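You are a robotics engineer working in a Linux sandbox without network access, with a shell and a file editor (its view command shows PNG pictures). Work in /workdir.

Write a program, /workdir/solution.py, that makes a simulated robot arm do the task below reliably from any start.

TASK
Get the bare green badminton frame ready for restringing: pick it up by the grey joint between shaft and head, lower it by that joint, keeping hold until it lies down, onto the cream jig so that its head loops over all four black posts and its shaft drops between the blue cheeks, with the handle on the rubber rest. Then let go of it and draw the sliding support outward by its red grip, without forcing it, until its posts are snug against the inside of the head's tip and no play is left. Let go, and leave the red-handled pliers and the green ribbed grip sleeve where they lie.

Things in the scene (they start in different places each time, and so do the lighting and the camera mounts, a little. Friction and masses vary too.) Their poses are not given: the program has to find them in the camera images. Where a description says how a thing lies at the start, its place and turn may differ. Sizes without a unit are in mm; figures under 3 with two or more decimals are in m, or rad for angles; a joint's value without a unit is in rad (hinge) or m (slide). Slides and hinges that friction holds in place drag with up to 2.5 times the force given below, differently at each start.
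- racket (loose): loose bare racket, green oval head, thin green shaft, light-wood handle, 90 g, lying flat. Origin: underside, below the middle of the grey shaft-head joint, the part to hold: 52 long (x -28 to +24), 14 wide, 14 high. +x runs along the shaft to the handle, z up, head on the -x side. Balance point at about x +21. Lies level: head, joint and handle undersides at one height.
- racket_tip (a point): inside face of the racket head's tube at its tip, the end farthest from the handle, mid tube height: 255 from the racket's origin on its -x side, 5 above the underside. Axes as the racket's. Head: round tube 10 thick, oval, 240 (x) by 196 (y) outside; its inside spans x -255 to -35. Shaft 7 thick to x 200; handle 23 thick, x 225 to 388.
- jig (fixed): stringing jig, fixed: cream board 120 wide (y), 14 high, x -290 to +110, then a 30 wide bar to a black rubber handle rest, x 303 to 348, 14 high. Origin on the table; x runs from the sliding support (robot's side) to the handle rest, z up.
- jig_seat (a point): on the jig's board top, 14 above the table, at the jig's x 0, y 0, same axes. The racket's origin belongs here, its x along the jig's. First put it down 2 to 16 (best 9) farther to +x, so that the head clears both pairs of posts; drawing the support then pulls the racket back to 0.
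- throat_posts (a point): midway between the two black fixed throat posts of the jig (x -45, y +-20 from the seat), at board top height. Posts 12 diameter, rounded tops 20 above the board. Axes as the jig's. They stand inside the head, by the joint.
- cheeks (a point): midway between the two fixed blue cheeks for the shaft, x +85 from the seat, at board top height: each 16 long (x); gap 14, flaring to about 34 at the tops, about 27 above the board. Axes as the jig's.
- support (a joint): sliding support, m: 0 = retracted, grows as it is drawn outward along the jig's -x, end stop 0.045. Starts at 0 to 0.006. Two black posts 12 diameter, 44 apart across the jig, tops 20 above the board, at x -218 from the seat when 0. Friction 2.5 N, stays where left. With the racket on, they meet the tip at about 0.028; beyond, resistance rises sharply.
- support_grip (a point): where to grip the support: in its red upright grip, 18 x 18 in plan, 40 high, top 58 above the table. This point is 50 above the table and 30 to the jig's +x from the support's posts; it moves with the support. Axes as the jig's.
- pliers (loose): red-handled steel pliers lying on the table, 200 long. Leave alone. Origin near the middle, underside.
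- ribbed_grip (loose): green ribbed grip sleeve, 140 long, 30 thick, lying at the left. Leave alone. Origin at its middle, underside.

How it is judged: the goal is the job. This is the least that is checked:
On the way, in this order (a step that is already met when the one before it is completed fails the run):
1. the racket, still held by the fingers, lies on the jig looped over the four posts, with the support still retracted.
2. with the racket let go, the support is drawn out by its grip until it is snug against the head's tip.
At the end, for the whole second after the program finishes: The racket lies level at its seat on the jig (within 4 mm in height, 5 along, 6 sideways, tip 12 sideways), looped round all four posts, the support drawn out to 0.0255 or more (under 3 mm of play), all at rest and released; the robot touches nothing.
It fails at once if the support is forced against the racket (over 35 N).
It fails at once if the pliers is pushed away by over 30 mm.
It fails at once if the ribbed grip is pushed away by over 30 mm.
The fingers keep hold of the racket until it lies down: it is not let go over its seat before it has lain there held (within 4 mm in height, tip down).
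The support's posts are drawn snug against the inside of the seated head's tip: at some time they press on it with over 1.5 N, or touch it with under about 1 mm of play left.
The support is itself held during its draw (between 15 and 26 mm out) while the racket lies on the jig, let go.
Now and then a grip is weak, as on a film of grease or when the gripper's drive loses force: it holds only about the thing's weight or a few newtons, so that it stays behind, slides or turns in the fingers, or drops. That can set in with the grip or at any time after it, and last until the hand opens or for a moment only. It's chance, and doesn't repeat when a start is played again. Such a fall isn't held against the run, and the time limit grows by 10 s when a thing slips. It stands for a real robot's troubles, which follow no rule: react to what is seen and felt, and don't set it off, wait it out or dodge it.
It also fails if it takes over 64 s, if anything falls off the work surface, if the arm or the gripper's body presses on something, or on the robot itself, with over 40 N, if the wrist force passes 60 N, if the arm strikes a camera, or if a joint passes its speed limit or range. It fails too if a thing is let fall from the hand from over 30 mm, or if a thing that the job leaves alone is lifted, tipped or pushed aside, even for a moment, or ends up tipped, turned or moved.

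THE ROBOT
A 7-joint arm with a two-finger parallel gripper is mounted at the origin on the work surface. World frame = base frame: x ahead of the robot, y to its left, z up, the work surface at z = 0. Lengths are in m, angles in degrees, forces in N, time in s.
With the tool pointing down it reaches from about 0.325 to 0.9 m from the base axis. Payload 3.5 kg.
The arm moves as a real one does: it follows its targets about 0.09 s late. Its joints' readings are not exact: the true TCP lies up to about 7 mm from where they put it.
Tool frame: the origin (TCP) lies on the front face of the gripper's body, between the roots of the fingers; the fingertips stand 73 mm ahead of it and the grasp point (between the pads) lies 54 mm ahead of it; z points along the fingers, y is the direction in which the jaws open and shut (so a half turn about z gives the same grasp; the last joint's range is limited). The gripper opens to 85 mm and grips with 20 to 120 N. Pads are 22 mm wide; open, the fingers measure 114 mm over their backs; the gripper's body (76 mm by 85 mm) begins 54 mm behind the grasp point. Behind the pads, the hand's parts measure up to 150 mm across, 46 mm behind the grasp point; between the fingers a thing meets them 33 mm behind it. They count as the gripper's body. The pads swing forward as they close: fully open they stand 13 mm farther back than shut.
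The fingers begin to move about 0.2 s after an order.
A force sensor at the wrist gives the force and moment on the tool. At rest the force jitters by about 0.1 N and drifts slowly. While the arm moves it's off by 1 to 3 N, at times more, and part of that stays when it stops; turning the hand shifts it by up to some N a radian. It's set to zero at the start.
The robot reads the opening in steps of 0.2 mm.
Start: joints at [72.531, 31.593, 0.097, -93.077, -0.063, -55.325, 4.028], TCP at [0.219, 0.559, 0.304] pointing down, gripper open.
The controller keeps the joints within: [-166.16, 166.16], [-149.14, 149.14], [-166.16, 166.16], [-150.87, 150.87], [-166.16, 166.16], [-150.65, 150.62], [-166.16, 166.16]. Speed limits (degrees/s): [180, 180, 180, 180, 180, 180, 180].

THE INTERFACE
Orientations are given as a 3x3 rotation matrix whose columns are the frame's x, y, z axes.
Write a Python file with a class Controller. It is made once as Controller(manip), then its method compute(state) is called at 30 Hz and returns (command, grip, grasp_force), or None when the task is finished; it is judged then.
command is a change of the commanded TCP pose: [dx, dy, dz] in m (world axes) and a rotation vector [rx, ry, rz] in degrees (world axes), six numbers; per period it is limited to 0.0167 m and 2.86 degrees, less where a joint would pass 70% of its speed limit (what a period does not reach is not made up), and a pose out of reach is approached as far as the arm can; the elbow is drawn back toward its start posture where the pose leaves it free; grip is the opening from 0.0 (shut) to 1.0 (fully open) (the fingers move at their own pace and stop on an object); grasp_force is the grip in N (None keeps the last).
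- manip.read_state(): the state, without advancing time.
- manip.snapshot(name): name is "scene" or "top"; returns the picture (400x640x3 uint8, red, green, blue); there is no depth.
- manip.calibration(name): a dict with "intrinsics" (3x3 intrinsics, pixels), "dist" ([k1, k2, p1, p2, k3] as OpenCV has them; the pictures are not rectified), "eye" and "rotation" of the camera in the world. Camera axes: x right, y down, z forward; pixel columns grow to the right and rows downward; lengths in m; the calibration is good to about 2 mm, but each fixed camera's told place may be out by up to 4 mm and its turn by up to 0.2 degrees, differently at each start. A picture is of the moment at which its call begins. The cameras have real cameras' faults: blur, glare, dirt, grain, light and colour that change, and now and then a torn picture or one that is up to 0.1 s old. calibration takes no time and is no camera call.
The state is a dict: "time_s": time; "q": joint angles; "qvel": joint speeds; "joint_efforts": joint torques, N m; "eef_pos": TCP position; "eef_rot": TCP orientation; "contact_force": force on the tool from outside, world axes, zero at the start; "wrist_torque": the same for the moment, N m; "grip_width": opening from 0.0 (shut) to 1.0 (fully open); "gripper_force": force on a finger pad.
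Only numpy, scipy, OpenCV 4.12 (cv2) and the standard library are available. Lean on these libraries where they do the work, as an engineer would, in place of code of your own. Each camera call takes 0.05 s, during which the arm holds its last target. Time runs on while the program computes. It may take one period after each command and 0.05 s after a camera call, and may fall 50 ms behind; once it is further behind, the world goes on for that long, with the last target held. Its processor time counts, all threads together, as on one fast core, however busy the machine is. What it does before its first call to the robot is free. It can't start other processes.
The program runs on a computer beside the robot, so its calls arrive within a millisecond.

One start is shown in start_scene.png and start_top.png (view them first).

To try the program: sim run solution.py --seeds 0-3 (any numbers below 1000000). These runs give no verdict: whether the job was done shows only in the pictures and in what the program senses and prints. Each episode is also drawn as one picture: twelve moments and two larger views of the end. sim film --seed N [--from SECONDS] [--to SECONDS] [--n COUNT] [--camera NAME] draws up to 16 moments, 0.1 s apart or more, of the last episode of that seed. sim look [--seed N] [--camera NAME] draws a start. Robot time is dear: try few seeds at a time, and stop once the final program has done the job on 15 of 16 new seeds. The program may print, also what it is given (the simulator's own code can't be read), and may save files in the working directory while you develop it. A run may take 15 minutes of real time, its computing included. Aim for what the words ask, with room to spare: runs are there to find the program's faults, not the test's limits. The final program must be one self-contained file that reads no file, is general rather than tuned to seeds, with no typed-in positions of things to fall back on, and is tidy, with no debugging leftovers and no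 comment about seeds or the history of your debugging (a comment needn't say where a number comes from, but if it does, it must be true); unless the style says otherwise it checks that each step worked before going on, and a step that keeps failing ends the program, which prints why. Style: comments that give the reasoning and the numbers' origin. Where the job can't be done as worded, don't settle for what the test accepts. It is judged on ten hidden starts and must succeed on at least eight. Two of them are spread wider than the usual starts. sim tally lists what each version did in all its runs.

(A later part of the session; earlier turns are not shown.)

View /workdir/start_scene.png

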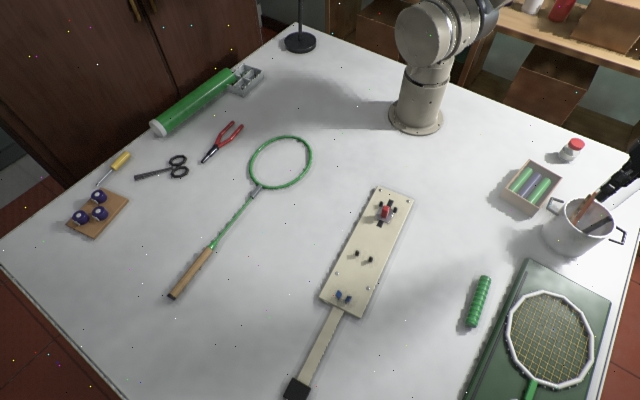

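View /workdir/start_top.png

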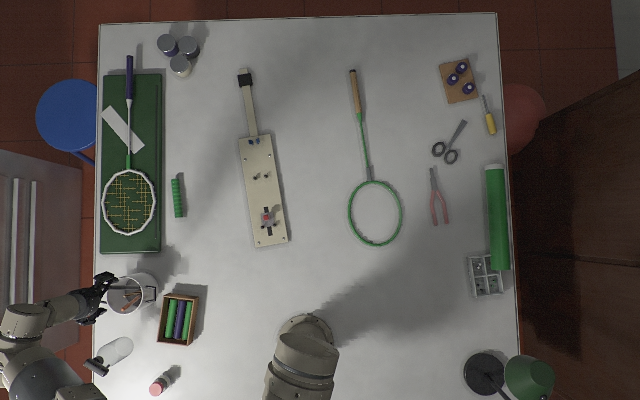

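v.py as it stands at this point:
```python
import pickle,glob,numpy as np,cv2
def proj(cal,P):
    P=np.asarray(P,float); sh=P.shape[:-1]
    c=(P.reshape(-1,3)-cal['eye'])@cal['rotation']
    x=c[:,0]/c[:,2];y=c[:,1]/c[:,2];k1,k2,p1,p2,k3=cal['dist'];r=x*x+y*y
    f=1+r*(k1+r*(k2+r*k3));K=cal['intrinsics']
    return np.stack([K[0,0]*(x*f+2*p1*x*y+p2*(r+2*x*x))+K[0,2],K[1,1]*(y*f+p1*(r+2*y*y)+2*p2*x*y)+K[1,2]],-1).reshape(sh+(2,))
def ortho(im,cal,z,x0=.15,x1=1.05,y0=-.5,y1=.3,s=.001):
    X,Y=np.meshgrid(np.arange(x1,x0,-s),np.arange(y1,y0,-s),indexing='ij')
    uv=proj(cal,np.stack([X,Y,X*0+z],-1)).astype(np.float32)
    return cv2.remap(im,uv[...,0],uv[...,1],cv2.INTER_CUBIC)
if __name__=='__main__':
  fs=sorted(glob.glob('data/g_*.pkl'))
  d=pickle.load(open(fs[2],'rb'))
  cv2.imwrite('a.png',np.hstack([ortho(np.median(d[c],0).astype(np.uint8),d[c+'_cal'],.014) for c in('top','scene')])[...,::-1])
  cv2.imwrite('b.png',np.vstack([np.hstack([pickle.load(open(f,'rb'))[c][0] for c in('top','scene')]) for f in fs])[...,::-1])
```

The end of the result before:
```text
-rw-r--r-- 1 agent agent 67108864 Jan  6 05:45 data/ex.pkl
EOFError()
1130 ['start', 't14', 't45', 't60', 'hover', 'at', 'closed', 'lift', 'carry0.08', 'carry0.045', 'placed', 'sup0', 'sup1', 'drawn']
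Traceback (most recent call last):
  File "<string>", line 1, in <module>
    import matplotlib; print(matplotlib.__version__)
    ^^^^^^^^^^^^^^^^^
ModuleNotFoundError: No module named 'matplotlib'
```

```bash
cd /workdir; rm -f data/ex.pkl; python3 - <<'E'
from v import *
np.set_printoptions(precision=2,suppress=True,linewidth=200)
d=pickle.load(open('data/ex2.pkl','rb')); g=pickle.load(open('data/g_38224508.pkl','rb'))
T=[]
for tag,st,fr in d['pics']:
  if tag not in('t14','t45','hover','at','closed','carry0.08','placed','sup1'):continue
  for c in('scene','top'):
    u=proj(g[c+'_cal'],st['eef_pos']-[0,0,.05]); im=np.median(fr[c],0).astype(np.uint8)
    n=70 if c=='scene' else 200
    T.append(cv2.resize(cv2.getRectSubPix(im,(n,n),tuple(np.round(u)+.5)),(420,420),interpolation=cv2.INTER_CUBIC))
cv2.imwrite('a.png',np.vstack([np.hstack(T[i:i+4]) for i in range(0,16,4)])[...,::-1])
for i,(tag,st,c,gr) in enumerate(d['log']):
  if (tag in('close','close2','open') and i%2==0) or (tag in('draw','lift') and i%3==0) or (tag in('place','carry0.08') and i%6==0):
    print(tag,'%.2f'%st['time_s'],st['eef_pos']*1e3,st['contact_force'],st['wrist_torque'],'%.1f %.1f %.1f'%(gr*85,st['grip_width']*85,st['gripper_force']))
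print(d['log'][-1][1]['q'])
E
```

View /workdir/a.png

```text
close 20.21 [ 674.33 -163.6    76.49] [ 1.7  -1.59  0.03] [-0.05 -0.07 -0.03] 0.0 45.1 0.0
close 20.27 [ 674.33 -163.63   76.42] [ 1.88 -2.14 -0.21] [-0.06 -0.06 -0.02] 0.0 45.1 0.0
close 20.34 [ 674.27 -163.63   76.32] [ 1.91 -2.04 -0.12] [-0.06 -0.05 -0.02] 0.0 45.1 0.0
close 20.41 [ 674.41 -163.67   76.44] [ 1.66 -1.55 -0.01] [-0.06 -0.07 -0.01] 0.0 45.1 0.0
close 20.48 [ 674.48 -163.68   76.54] [ 1.98 -1.91 -0.15] [-0.06 -0.07 -0.02] 0.0 36.8 0.0
close 20.54 [ 674.45 -163.62   76.61] [ 1.62 -1.67  0.14] [-0.04 -0.05 -0.03] 0.0 26.8 0.0
close 20.61 [ 674.4  -163.54   76.63] [ 2.09 -1.47 -0.14] [-0.02 -0.06 -0.03] 0.0 16.9 0.0
close 20.68 [ 674.77 -163.69   77.2 ] [ 3.05 -1.84 -0.61] [-0.06 -0.14 -0.15] 0.0 11.9 62.9
close 20.74 [ 674.44 -163.7    76.9 ] [ 0.89 -1.75 -0.29] [-0.02  0.01 -0.01] 0.0 11.9 62.9
close 20.81 [ 674.32 -163.69   76.89] [ 1.48 -1.69  1.23] [-0.02 -0.03 -0.03] 0.0 11.9 63.1
close 20.88 [ 674.31 -163.69   76.88] [ 1.86 -1.65  2.56] [ 0.04 -0.05 -0.03] 0.0 11.9 63.2
close 20.94 [ 674.32 -163.69   76.88] [ 1.75 -1.59  3.11] [ 0.05 -0.06 -0.03] 0.0 11.9 63.3
close 21.01 [ 674.32 -163.69   76.88] [ 1.61 -1.32  3.41] [ 0.04 -0.06 -0.02] 0.0 11.9 63.4
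close 21.07 [ 674.32 -163.69   76.88] [ 2.02 -1.35  3.24] [ 0.05 -0.08 -0.03] 0.0 11.9 63.4
close 21.14 [ 674.32 -163.7    76.88] [ 1.78 -1.38  3.9 ] [ 0.05 -0.09 -0.02] 0.0 11.9 63.4
lift 21.57 [ 674.31 -163.69   76.88] [ 2.19 -1.34  4.55] [ 0.04 -0.11 -0.04] 0.0 11.9 63.5
lift 21.68 [ 672.63 -163.09   78.16] [ 1.08 -1.54 -2.48] [-0.04 -0.05 -0.04] 0.0 11.9 62.8
lift 21.77 [ 672.23 -163.17   90.37] [ 2.34 -0.37 -1.9 ] [-0.06 -0.1  -0.01] 0.0 11.9 62.8
lift 21.88 [ 673.28 -163.81  111.04] [ 2.08 -2.61 -0.54] [-0.05 -0.06 -0.02] 0.0 11.9 62.8
lift 21.98 [ 674.72 -164.1   133.01] [ 1.21 -2.11  0.64] [-0.07 -0.06 -0.03] 0.0 11.9 62.9
lift 22.07 [ 675.22 -164.11  149.97] [ 1.98 -2.69  1.04] [-0.05 -0.05 -0.01] 0.0 11.9 62.9
lift 22.18 [ 675.27 -164.04  158.34] [ 1.75 -1.87  0.06] [-0.07 -0.06 -0.03] 0.0 11.9 62.9
lift 22.27 [ 674.43 -163.64  157.61] [ 1.3  -1.76 -0.75] [-0.04 -0.03 -0.03] 0.0 11.9 62.9
lift 22.38 [ 674.12 -163.44  156.1 ] [ 2.19 -1.29 -0.72] [-0.04 -0.08 -0.03] 0.0 11.9 62.8
carry0.08 22.88 [ 673.61 -163.43  156.08] [ 2.19 -1.48 -0.95] [-0.08 -0.06 -0.03] 0.0 11.9 62.8
carry0.08 23.07 [ 670.8  -148.64  156.27] [ 0.82 -2.75  0.36] [-0.09 -0.07 -0.02] 0.0 11.9 62.9
carry0.08 23.27 [ 664.25 -116.05  156.75] [ 1.41 -2.54 -0.8 ] [-0.1  -0.05 -0.03] 0.0 11.9 62.9
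carry0.08 23.48 [654.76 -70.03 156.97] [ 1.79 -3.63 -1.25] [-0.07 -0.06 -0.03] 0.0 11.9 62.9
carry0.08 23.68 [643.26 -15.06 157.14] [-2.3  -1.72 -1.26] [-0.06 -0.04 -0.01] 0.0 11.9 62.9
carry0.08 23.88 [630.95  43.3  157.2 ] [ 2.19 -2.16 -0.39] [-0.05 -0.06 -0.02] 0.0 11.9 62.9
carry0.08 24.07 [619.09  98.94 157.14] [ 1.16  0.4  -3.56] [-0.05 -0.04 -0.02] 0.0 11.9 62.9
carry0.08 24.27 [608.77 145.95 157.5 ] [ 2.36 -2.    0.38] [-0.04 -0.02 -0.02] 0.0 11.9 62.9
carry0.08 24.48 [601.63 179.53 157.35] [ 0.81 -2.12 -0.45] [ 0.01 -0.03 -0.02] 0.0 11.9 62.9
carry0.08 24.68 [598.57 194.02 156.49] [ 1.51 -1.39 -0.51] [-0.01 -0.03 -0.03] 0.0 11.9 62.8
carry0.08 24.88 [599.05 193.6  156.38] [ 1.69 -2.02 -0.72] [-0.06 -0.06 -0.01] 0.0 11.9 62.9
place 26.48 [594.09 192.78 120.28] [ 1.81 -2.58 -0.48] [-0.07 -0.05 -0.03] 0.0 11.9 62.9
place 26.68 [593.62 192.61 116.4 ] [ 1.67 -1.73 -0.82] [-0.08 -0.03 -0.03] 0.0 11.9 62.9
place 26.88 [593.64 192.59 113.3 ] [ 1.43 -2.27 -0.7 ] [-0.1  -0.04 -0.03] 0.0 11.9 62.9
place 27.07 [593.63 192.59 110.3 ] [ 2.35 -2.2  -0.85] [-0.07 -0.05 -0.03] 0.0 11.9 62.9
place 27.27 [593.62 192.59 107.28] [ 2.3  -2.26 -1.15] [-0.08 -0.05 -0.02] 0.0 11.9 62.9
place 27.48 [593.62 192.59 104.28] [ 1.4  -1.68 -0.53] [-0.07 -0.05 -0.03] 0.0 11.9 62.9
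place 27.68 [593.62 192.59 101.28] [ 1.53 -1.91 -1.19] [-0.08 -0.05 -0.04] 0.0 11.9 62.9
place 27.88 [593.62 192.59  98.28] [ 1.55 -2.54 -0.59] [-0.07 -0.04 -0.03] 0.0 11.9 62.9
place 28.07 [593.62 192.59  95.28] [ 1.93 -2.19  0.07] [-0.07 -0.04 -0.03] 0.0 11.9 62.9
place 28.27 [593.62 192.58  92.28] [ 1.36 -2.22 -0.95] [-0.07 -0.04 -0.03] 0.0 11.9 62.9
place 28.48 [593.74 192.62  90.66] [-1.9  -1.5  16.07] [-0.    0.78 -0.04] 0.0 11.9 64.9
place 28.68 [593.74 192.64  90.65] [-2.09 -1.21 16.82] [ 0.03  0.86 -0.05] 0.0 11.9 65.1
place 29.18 [593.75 192.65  90.65] [-2.25 -1.11 18.19] [ 0.06  0.89 -0.04] 40.0 11.9 65.2
place 29.38 [593.77 192.63  89.18] [ 1.81 -2.21  0.55] [-0.07 -0.09 -0.02] 40.0 35.2 0.0
place 29.57 [593.73 192.57  89.04] [ 1.58 -2.15 -0.04] [-0.07 -0.05 -0.03] 40.0 40.0 0.0
close2 33.74 [389.67 219.24 112.8 ] [-0.69 -0.04 -0.44] [0.01 0.02 0.01] 45.0 45.1 0.0
close2 34.11 [389.31 218.94 112.52] [-0.84  0.51  0.18] [ 0.01  0.04 -0.  ] 43.0 45.1 0.0
close2 34.17 [389.06 218.69 112.4 ] [-0.99 -0.09  0.22] [-0.    0.05 -0.01] 41.0 45.1 0.0
close2 34.24 [389.11 218.72 112.33] [-0.58  0.14  0.04] [0.02 0.03 0.  ] 39.0 45.1 0.0
close2 34.31 [389.17 218.77 112.28] [-0.83  0.28  0.03] [ 0.02  0.03 -0.  ] 37.0 44.1 0.0
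close2 34.38 [389.12 218.81 112.23] [-0.51  0.18  0.  ] [0.01 0.02 0.  ] 35.0 42.0 0.0
close2 34.44 [389.08 218.82 112.21] [-0.55 -0.01 -0.08] [0.02 0.02 0.  ] 33.0 40.1 0.0
close2 34.51 [389.06 218.82 112.21] [-0.61 -0.13  0.05] [ 0.01  0.03 -0.01] 31.0 38.1 0.0
close2 34.58 [389.07 218.83 112.21] [-0.48 -0.19 -0.02] [ 0.01  0.02 -0.01] 29.0 36.1 0.0
close2 34.64 [389.07 218.83 112.22] [-0.55 -0.06 -0.04] [ 0.    0.02 -0.  ] 27.0 34.1 0.0
close2 34.71 [389.07 218.82 112.22] [-0.58  0.03  0.13] [0.01 0.03 0.01] 25.0 32.2 0.0
close2 34.77 [389.07 218.82 112.22] [-0.29  0.22  0.26] [ 0.02  0.03 -0.  ] 23.0 30.1 0.0
close2 34.84 [389.07 218.81 112.22] [-0.62  0.18 -0.07] [-0.01  0.02  0.  ] 21.0 28.2 0.0
close2 34.91 [389.06 218.81 112.22] [-0.54  0.15  0.13] [ 0.02  0.02 -0.  ] 19.0 26.1 0.0
close2 34.98 [388.45 218.86 112.16] [-2.86  0.78  1.37] [0.16 0.41 0.01] 17.0 24.2 0.9
close2 35.04 [387.92 218.94 112.15] [-5.4   2.71  4.87] [0.47 1.   0.02] 15.0 22.1 2.4
close2 35.11 [388.02 218.91 112.18] [-4.87  2.27  4.6 ] [0.46 0.99 0.01] 13.0 20.2 2.4
close2 35.17 [388.21 218.87 112.21] [-5.08  2.07  4.59] [0.47 0.97 0.02] 11.0 18.2 2.4
close2 35.24 [388.34 218.85 112.28] [-4.91  2.03  6.36] [0.49 1.   0.15] 9.0 17.5 19.8
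close2 35.31 [388.33 218.86 112.3 ] [-5.36  2.07  4.92] [0.4  0.97 0.15] 7.0 17.5 19.7
close2 35.38 [388.34 218.87 112.28] [-4.85  2.14  5.42] [0.44 0.99 0.15] 5.0 17.5 19.8
close2 35.44 [388.33 218.87 112.28] [-5.03  1.83  5.67] [0.43 0.99 0.15] 3.0 17.5 19.8
close2 35.51 [388.33 218.87 112.28] [-4.86  2.02  5.46] [0.4  0.99 0.15] 1.0 17.5 19.8
close2 35.58 [388.33 218.88 112.27] [-5.09  2.06  5.71] [0.43 0.99 0.15] 1.0 17.5 19.8
close2 35.64 [388.32 218.88 112.27] [-4.62  1.87  5.72] [0.41 0.99 0.15] 1.0 17.5 19.8
close2 35.71 [388.32 218.89 112.27] [-4.96  1.79  5.44] [0.43 0.98 0.14] 1.0 17.5 19.8
close2 35.77 [388.31 218.88 112.27] [-4.87  2.12  5.51] [0.42 0.97 0.16] 1.0 17.5 19.8
close2 35.84 [388.31 218.89 112.27] [-4.83  1.98  5.65] [0.42 0.98 0.15] 1.0 17.5 19.8
close2 35.91 [388.31 218.89 112.26] [-4.91  1.78  5.27] [0.41 0.98 0.16] 1.0 17.5 19.8
close2 35.98 [388.31 218.9  112.26] [-4.87  1.69  5.49] [0.42 0.98 0.14] 1.0 17.5 19.8
draw 36.08 [388.31 218.9  112.26] [-4.89  1.89  5.43] [0.41 0.97 0.15] 1.0 17.5 19.8
draw 36.17 [388.22 218.91 112.28] [-3.02  1.09  3.81] [0.26 0.61 0.16] 1.0 17.5 19.6
draw 36.27 [388.1  218.92 112.32] [-0.08  0.26  1.31] [0.05 0.1  0.16] 1.0 17.5 19.5
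draw 36.38 [387.95 218.93 112.34] [ 2.33 -1.31 -0.68] [-0.22 -0.38  0.17] 1.0 17.5 19.7
draw 36.48 [387.59 218.97 112.36] [ 4.42 -1.92 -2.16] [-0.39 -0.7   0.19] 1.0 17.5 19.8
draw 36.58 [386.58 219.14 112.36] [ 3.76 -2.65 -2.56] [-0.56 -0.68  0.18] 1.0 17.5 19.7
draw 36.67 [385.84 219.26 112.36] [ 3.97 -3.17 -3.  ] [-0.61 -0.68  0.17] 1.0 17.5 19.7
draw 36.77 [385.09 219.37 112.36] [ 3.58 -2.78 -2.81] [-0.62 -0.67  0.18] 1.0 17.5 19.6
draw 36.88 [384.28 219.48 112.35] [ 3.39 -3.45 -2.98] [-0.63 -0.68  0.19] 1.0 17.5 19.6
draw 36.98 [383.49 219.6  112.35] [ 3.93 -2.96 -2.71] [-0.64 -0.67  0.19] 1.0 17.5 19.6
draw 37.08 [382.69 219.7  112.35] [ 3.73 -3.56 -2.88] [-0.65 -0.68  0.2 ] 1.0 17.5 19.6
draw 37.17 [381.89 219.81 112.35] [ 3.74 -3.6  -2.89] [-0.65 -0.67  0.2 ] 1.0 17.5 19.6
draw 37.27 [381.09 219.93 112.34] [ 3.82 -3.69 -2.88] [-0.66 -0.69  0.2 ] 1.0 17.5 19.6
draw 37.38 [380.3  220.04 112.34] [ 4.26 -3.56 -2.78] [-0.67 -0.67  0.2 ] 1.0 17.5 19.6
draw 37.48 [379.5  220.15 112.34] [ 3.91 -3.72 -3.38] [-0.67 -0.67  0.2 ] 1.0 17.5 19.6
draw 37.58 [378.71 220.27 112.34] [ 3.8  -3.73 -3.29] [-0.67 -0.67  0.2 ] 1.0 17.5 19.6
draw 37.67 [377.91 220.38 112.33] [ 3.64 -3.86 -3.01] [-0.68 -0.68  0.19] 1.0 17.5 19.6
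draw 37.77 [377.11 220.49 112.33] [ 3.48 -3.8  -3.04] [-0.69 -0.66  0.2 ] 1.0 17.5 19.6
draw 37.88 [376.32 220.6  112.33] [ 3.68 -3.53 -3.03] [-0.69 -0.67  0.18] 1.0 17.5 19.6
draw 37.98 [375.52 220.72 112.33] [ 3.91 -3.73 -3.19] [-0.69 -0.67  0.19] 1.0 17.5 19.6
draw 38.08 [374.72 220.82 112.32] [ 3.54 -3.28 -3.01] [-0.7  -0.68  0.2 ] 1.0 17.5 19.6
draw 38.17 [373.93 220.93 112.32] [ 3.56 -4.05 -3.19] [-0.72 -0.66  0.19] 1.0 17.5 19.6
draw 38.27 [373.13 221.04 112.32] [ 3.84 -3.63 -3.81] [-0.73 -0.68  0.2 ] 1.0 17.5 19.6
draw 38.38 [372.33 221.16 112.32] [ 3.86 -4.19 -3.39] [-0.72 -0.68  0.19] 1.0 17.5 19.6
draw 38.48 [371.58 221.25 112.32] [ 4.05 -3.85 -3.37] [-0.73 -0.69  0.19] 1.0 17.5 19.6
draw 38.58 [370.78 221.37 112.32] [ 3.99 -3.74 -3.54] [-0.75 -0.7   0.19] 1.0 17.5 19.6
draw 38.67 [369.99 221.48 112.32] [ 3.86 -3.5  -4.05] [-0.74 -0.7   0.19] 1.0 17.5 19.6
draw 38.77 [369.2  221.6  112.31] [ 4.18 -3.86 -3.54] [-0.76 -0.69  0.2 ] 1.0 17.5 19.6
draw 38.88 [368.41 221.7  112.31] [ 3.68 -3.81 -3.42] [-0.77 -0.69  0.2 ] 1.0 17.5 19.6
draw 38.98 [367.62 221.82 112.31] [ 4.05 -3.59 -3.4 ] [-0.77 -0.69  0.19] 1.0 17.5 19.7
draw 39.08 [366.83 221.92 112.3 ] [ 3.84 -3.45 -3.06] [-0.76 -0.68  0.18] 1.0 17.5 19.7
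draw 39.17 [366.05 222.03 112.3 ] [ 3.46 -3.43 -2.66] [-0.76 -0.67  0.19] 1.0 17.5 19.8
draw 39.27 [365.28 222.14 112.29] [ 3.72 -3.8  -2.35] [-0.77 -0.67  0.19] 1.0 17.5 19.8
draw 39.38 [364.51 222.25 112.28] [ 3.66 -3.7  -1.34] [-0.76 -0.67  0.19] 1.0 17.5 19.9
draw 39.48 [363.74 222.36 112.28] [ 3.36 -3.65 -0.72] [-0.79 -0.67  0.19] 1.0 17.5 20.0
draw 39.58 [362.97 222.46 112.27] [ 4.02 -3.65 -0.81] [-0.77 -0.67  0.18] 1.0 17.5 20.1
draw 39.67 [362.21 222.57 112.26] [ 3.89 -3.83  0.72] [-0.77 -0.67  0.2 ] 1.0 17.5 20.2
draw 39.77 [361.45 222.67 112.25] [ 3.57 -4.13  1.42] [-0.77 -0.65  0.18] 1.0 17.5 20.3
draw 39.88 [360.76 222.78 112.25] [ 4.54 -4.32  1.13] [-0.86 -0.79  0.2 ] 1.0 17.5 20.3
draw 39.98 [360.5  222.79 112.26] [ 6.09 -5.27 -0.19] [-1.04 -1.08  0.2 ] 1.0 17.5 20.4
draw 40.08 [360.39 222.8  112.28] [ 6.47 -5.38 -1.54] [-1.07 -1.22  0.18] 1.0 17.5 20.3
draw 40.17 [360.34 222.79 112.29] [ 7.46 -5.04 -3.01] [-1.05 -1.3   0.19] 1.0 17.5 20.1
open 40.24 [360.31 222.78 112.3 ] [ 7.63 -4.96 -4.22] [-1.   -1.35  0.17] 45.0 17.5 20.0
open 40.61 [360.28 222.78 112.32] [ 8.06 -5.09 -5.56] [-1.01 -1.43  0.17] 45.0 17.5 19.9
open 40.67 [360.27 222.77 112.33] [ 7.87 -4.98 -6.46] [-1.01 -1.43  0.18] 45.0 17.5 19.9
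open 40.74 [360.26 222.77 112.33] [ 7.98 -5.09 -6.86] [-1.   -1.41  0.18] 45.0 17.5 19.8
open 40.81 [358.27 223.11 112.18] [-1.56 -0.85  0.09] [-0.05  0.11  0.  ] 45.0 25.8 0.0
open 40.88 [358.48 223.61 112.26] [-0.38  0.49  0.65] [ 0.02 -0.01  0.01] 45.0 35.7 0.0
open 40.94 [357.98 223.39 112.16] [-1.48 -0.2   0.07] [-0.02  0.07  0.  ] 45.0 44.4 0.0
open 41.01 [358.07 223.82 112.2 ] [-0.77  0.61  0.1 ] [0.04 0.03 0.01] 45.0 45.1 0.0
open 41.08 [357.96 223.56 112.18] [-0.93  0.11 -0.04] [ 0.01  0.05 -0.01] 45.0 45.1 0.0
open 41.14 [358.04 223.46 112.21] [-0.87  0.27 -0.04] [ 0.02  0.02 -0.  ] 45.0 45.1 0.0
open 41.21 [358.11 223.45 112.22] [-0.75  0.11 -0.09] [0.01 0.04 0.  ] 45.0 45.1 0.0
open 41.27 [358.15 223.43 112.22] [-0.6   0.27 -0.12] [0.   0.02 0.  ] 45.0 45.1 0.0
open 41.34 [357.91 223.21 112.38] [-0.26  0.61 -0.65] [ 0.02 -0.   -0.  ] 45.0 45.1 0.0
open 41.41 [357.06 222.6  114.68] [-0.47  0.08 -2.1 ] [ 0.01  0.03 -0.01] 45.0 45.1 0.0
open 41.48 [356.83 222.45 121.75] [-0.66  0.57 -2.75] [0.01 0.05 0.  ] 45.0 45.1 0.0
open 41.54 [357.29 222.69 132.51] [-0.91 -0.94  0.35] [ 0.02  0.01 -0.01] 45.0 45.1 0.0
open 41.61 [357.64 222.96 144.98] [ 0.44 -1.11 -0.27] [ 0.    0.02 -0.01] 45.0 45.1 0.0
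open 41.67 [357.92 223.23 157.69] [-1.21 -0.9  -0.16] [0.02 0.02 0.  ] 45.0 45.1 0.0
open 41.74 [358.19 223.49 169.17] [0.33 0.31 0.83] [0.01 0.03 0.01] 45.0 45.1 0.0
open 41.81 [358.44 223.72 178.08] [-1.73 -0.16  0.07] [0.   0.02 0.  ] 45.0 45.1 0.0
open 41.88 [358.69 223.94 183.19] [-0.86  0.03  1.5 ] [ 0.02  0.01 -0.  ] 45.0 45.1 0.0
open 41.94 [358.53 223.89 183.86] [-0.4  -0.27  0.48] [ 0.    0.02 -0.01] 45.0 45.1 0.0
open 42.01 [357.95 223.34 182.7 ] [-0.49 -0.19 -0.38] [-0.01  0.03 -0.01] 45.0 45.1 0.0
open 42.08 [357.76 223.25 181.94] [-0.49  0.74 -0.18] [ 0.02  0.02 -0.02] 45.0 45.1 0.0
[  43.07   31.38   -7.41 -123.24    8.71  -25.87  -52.62]
```

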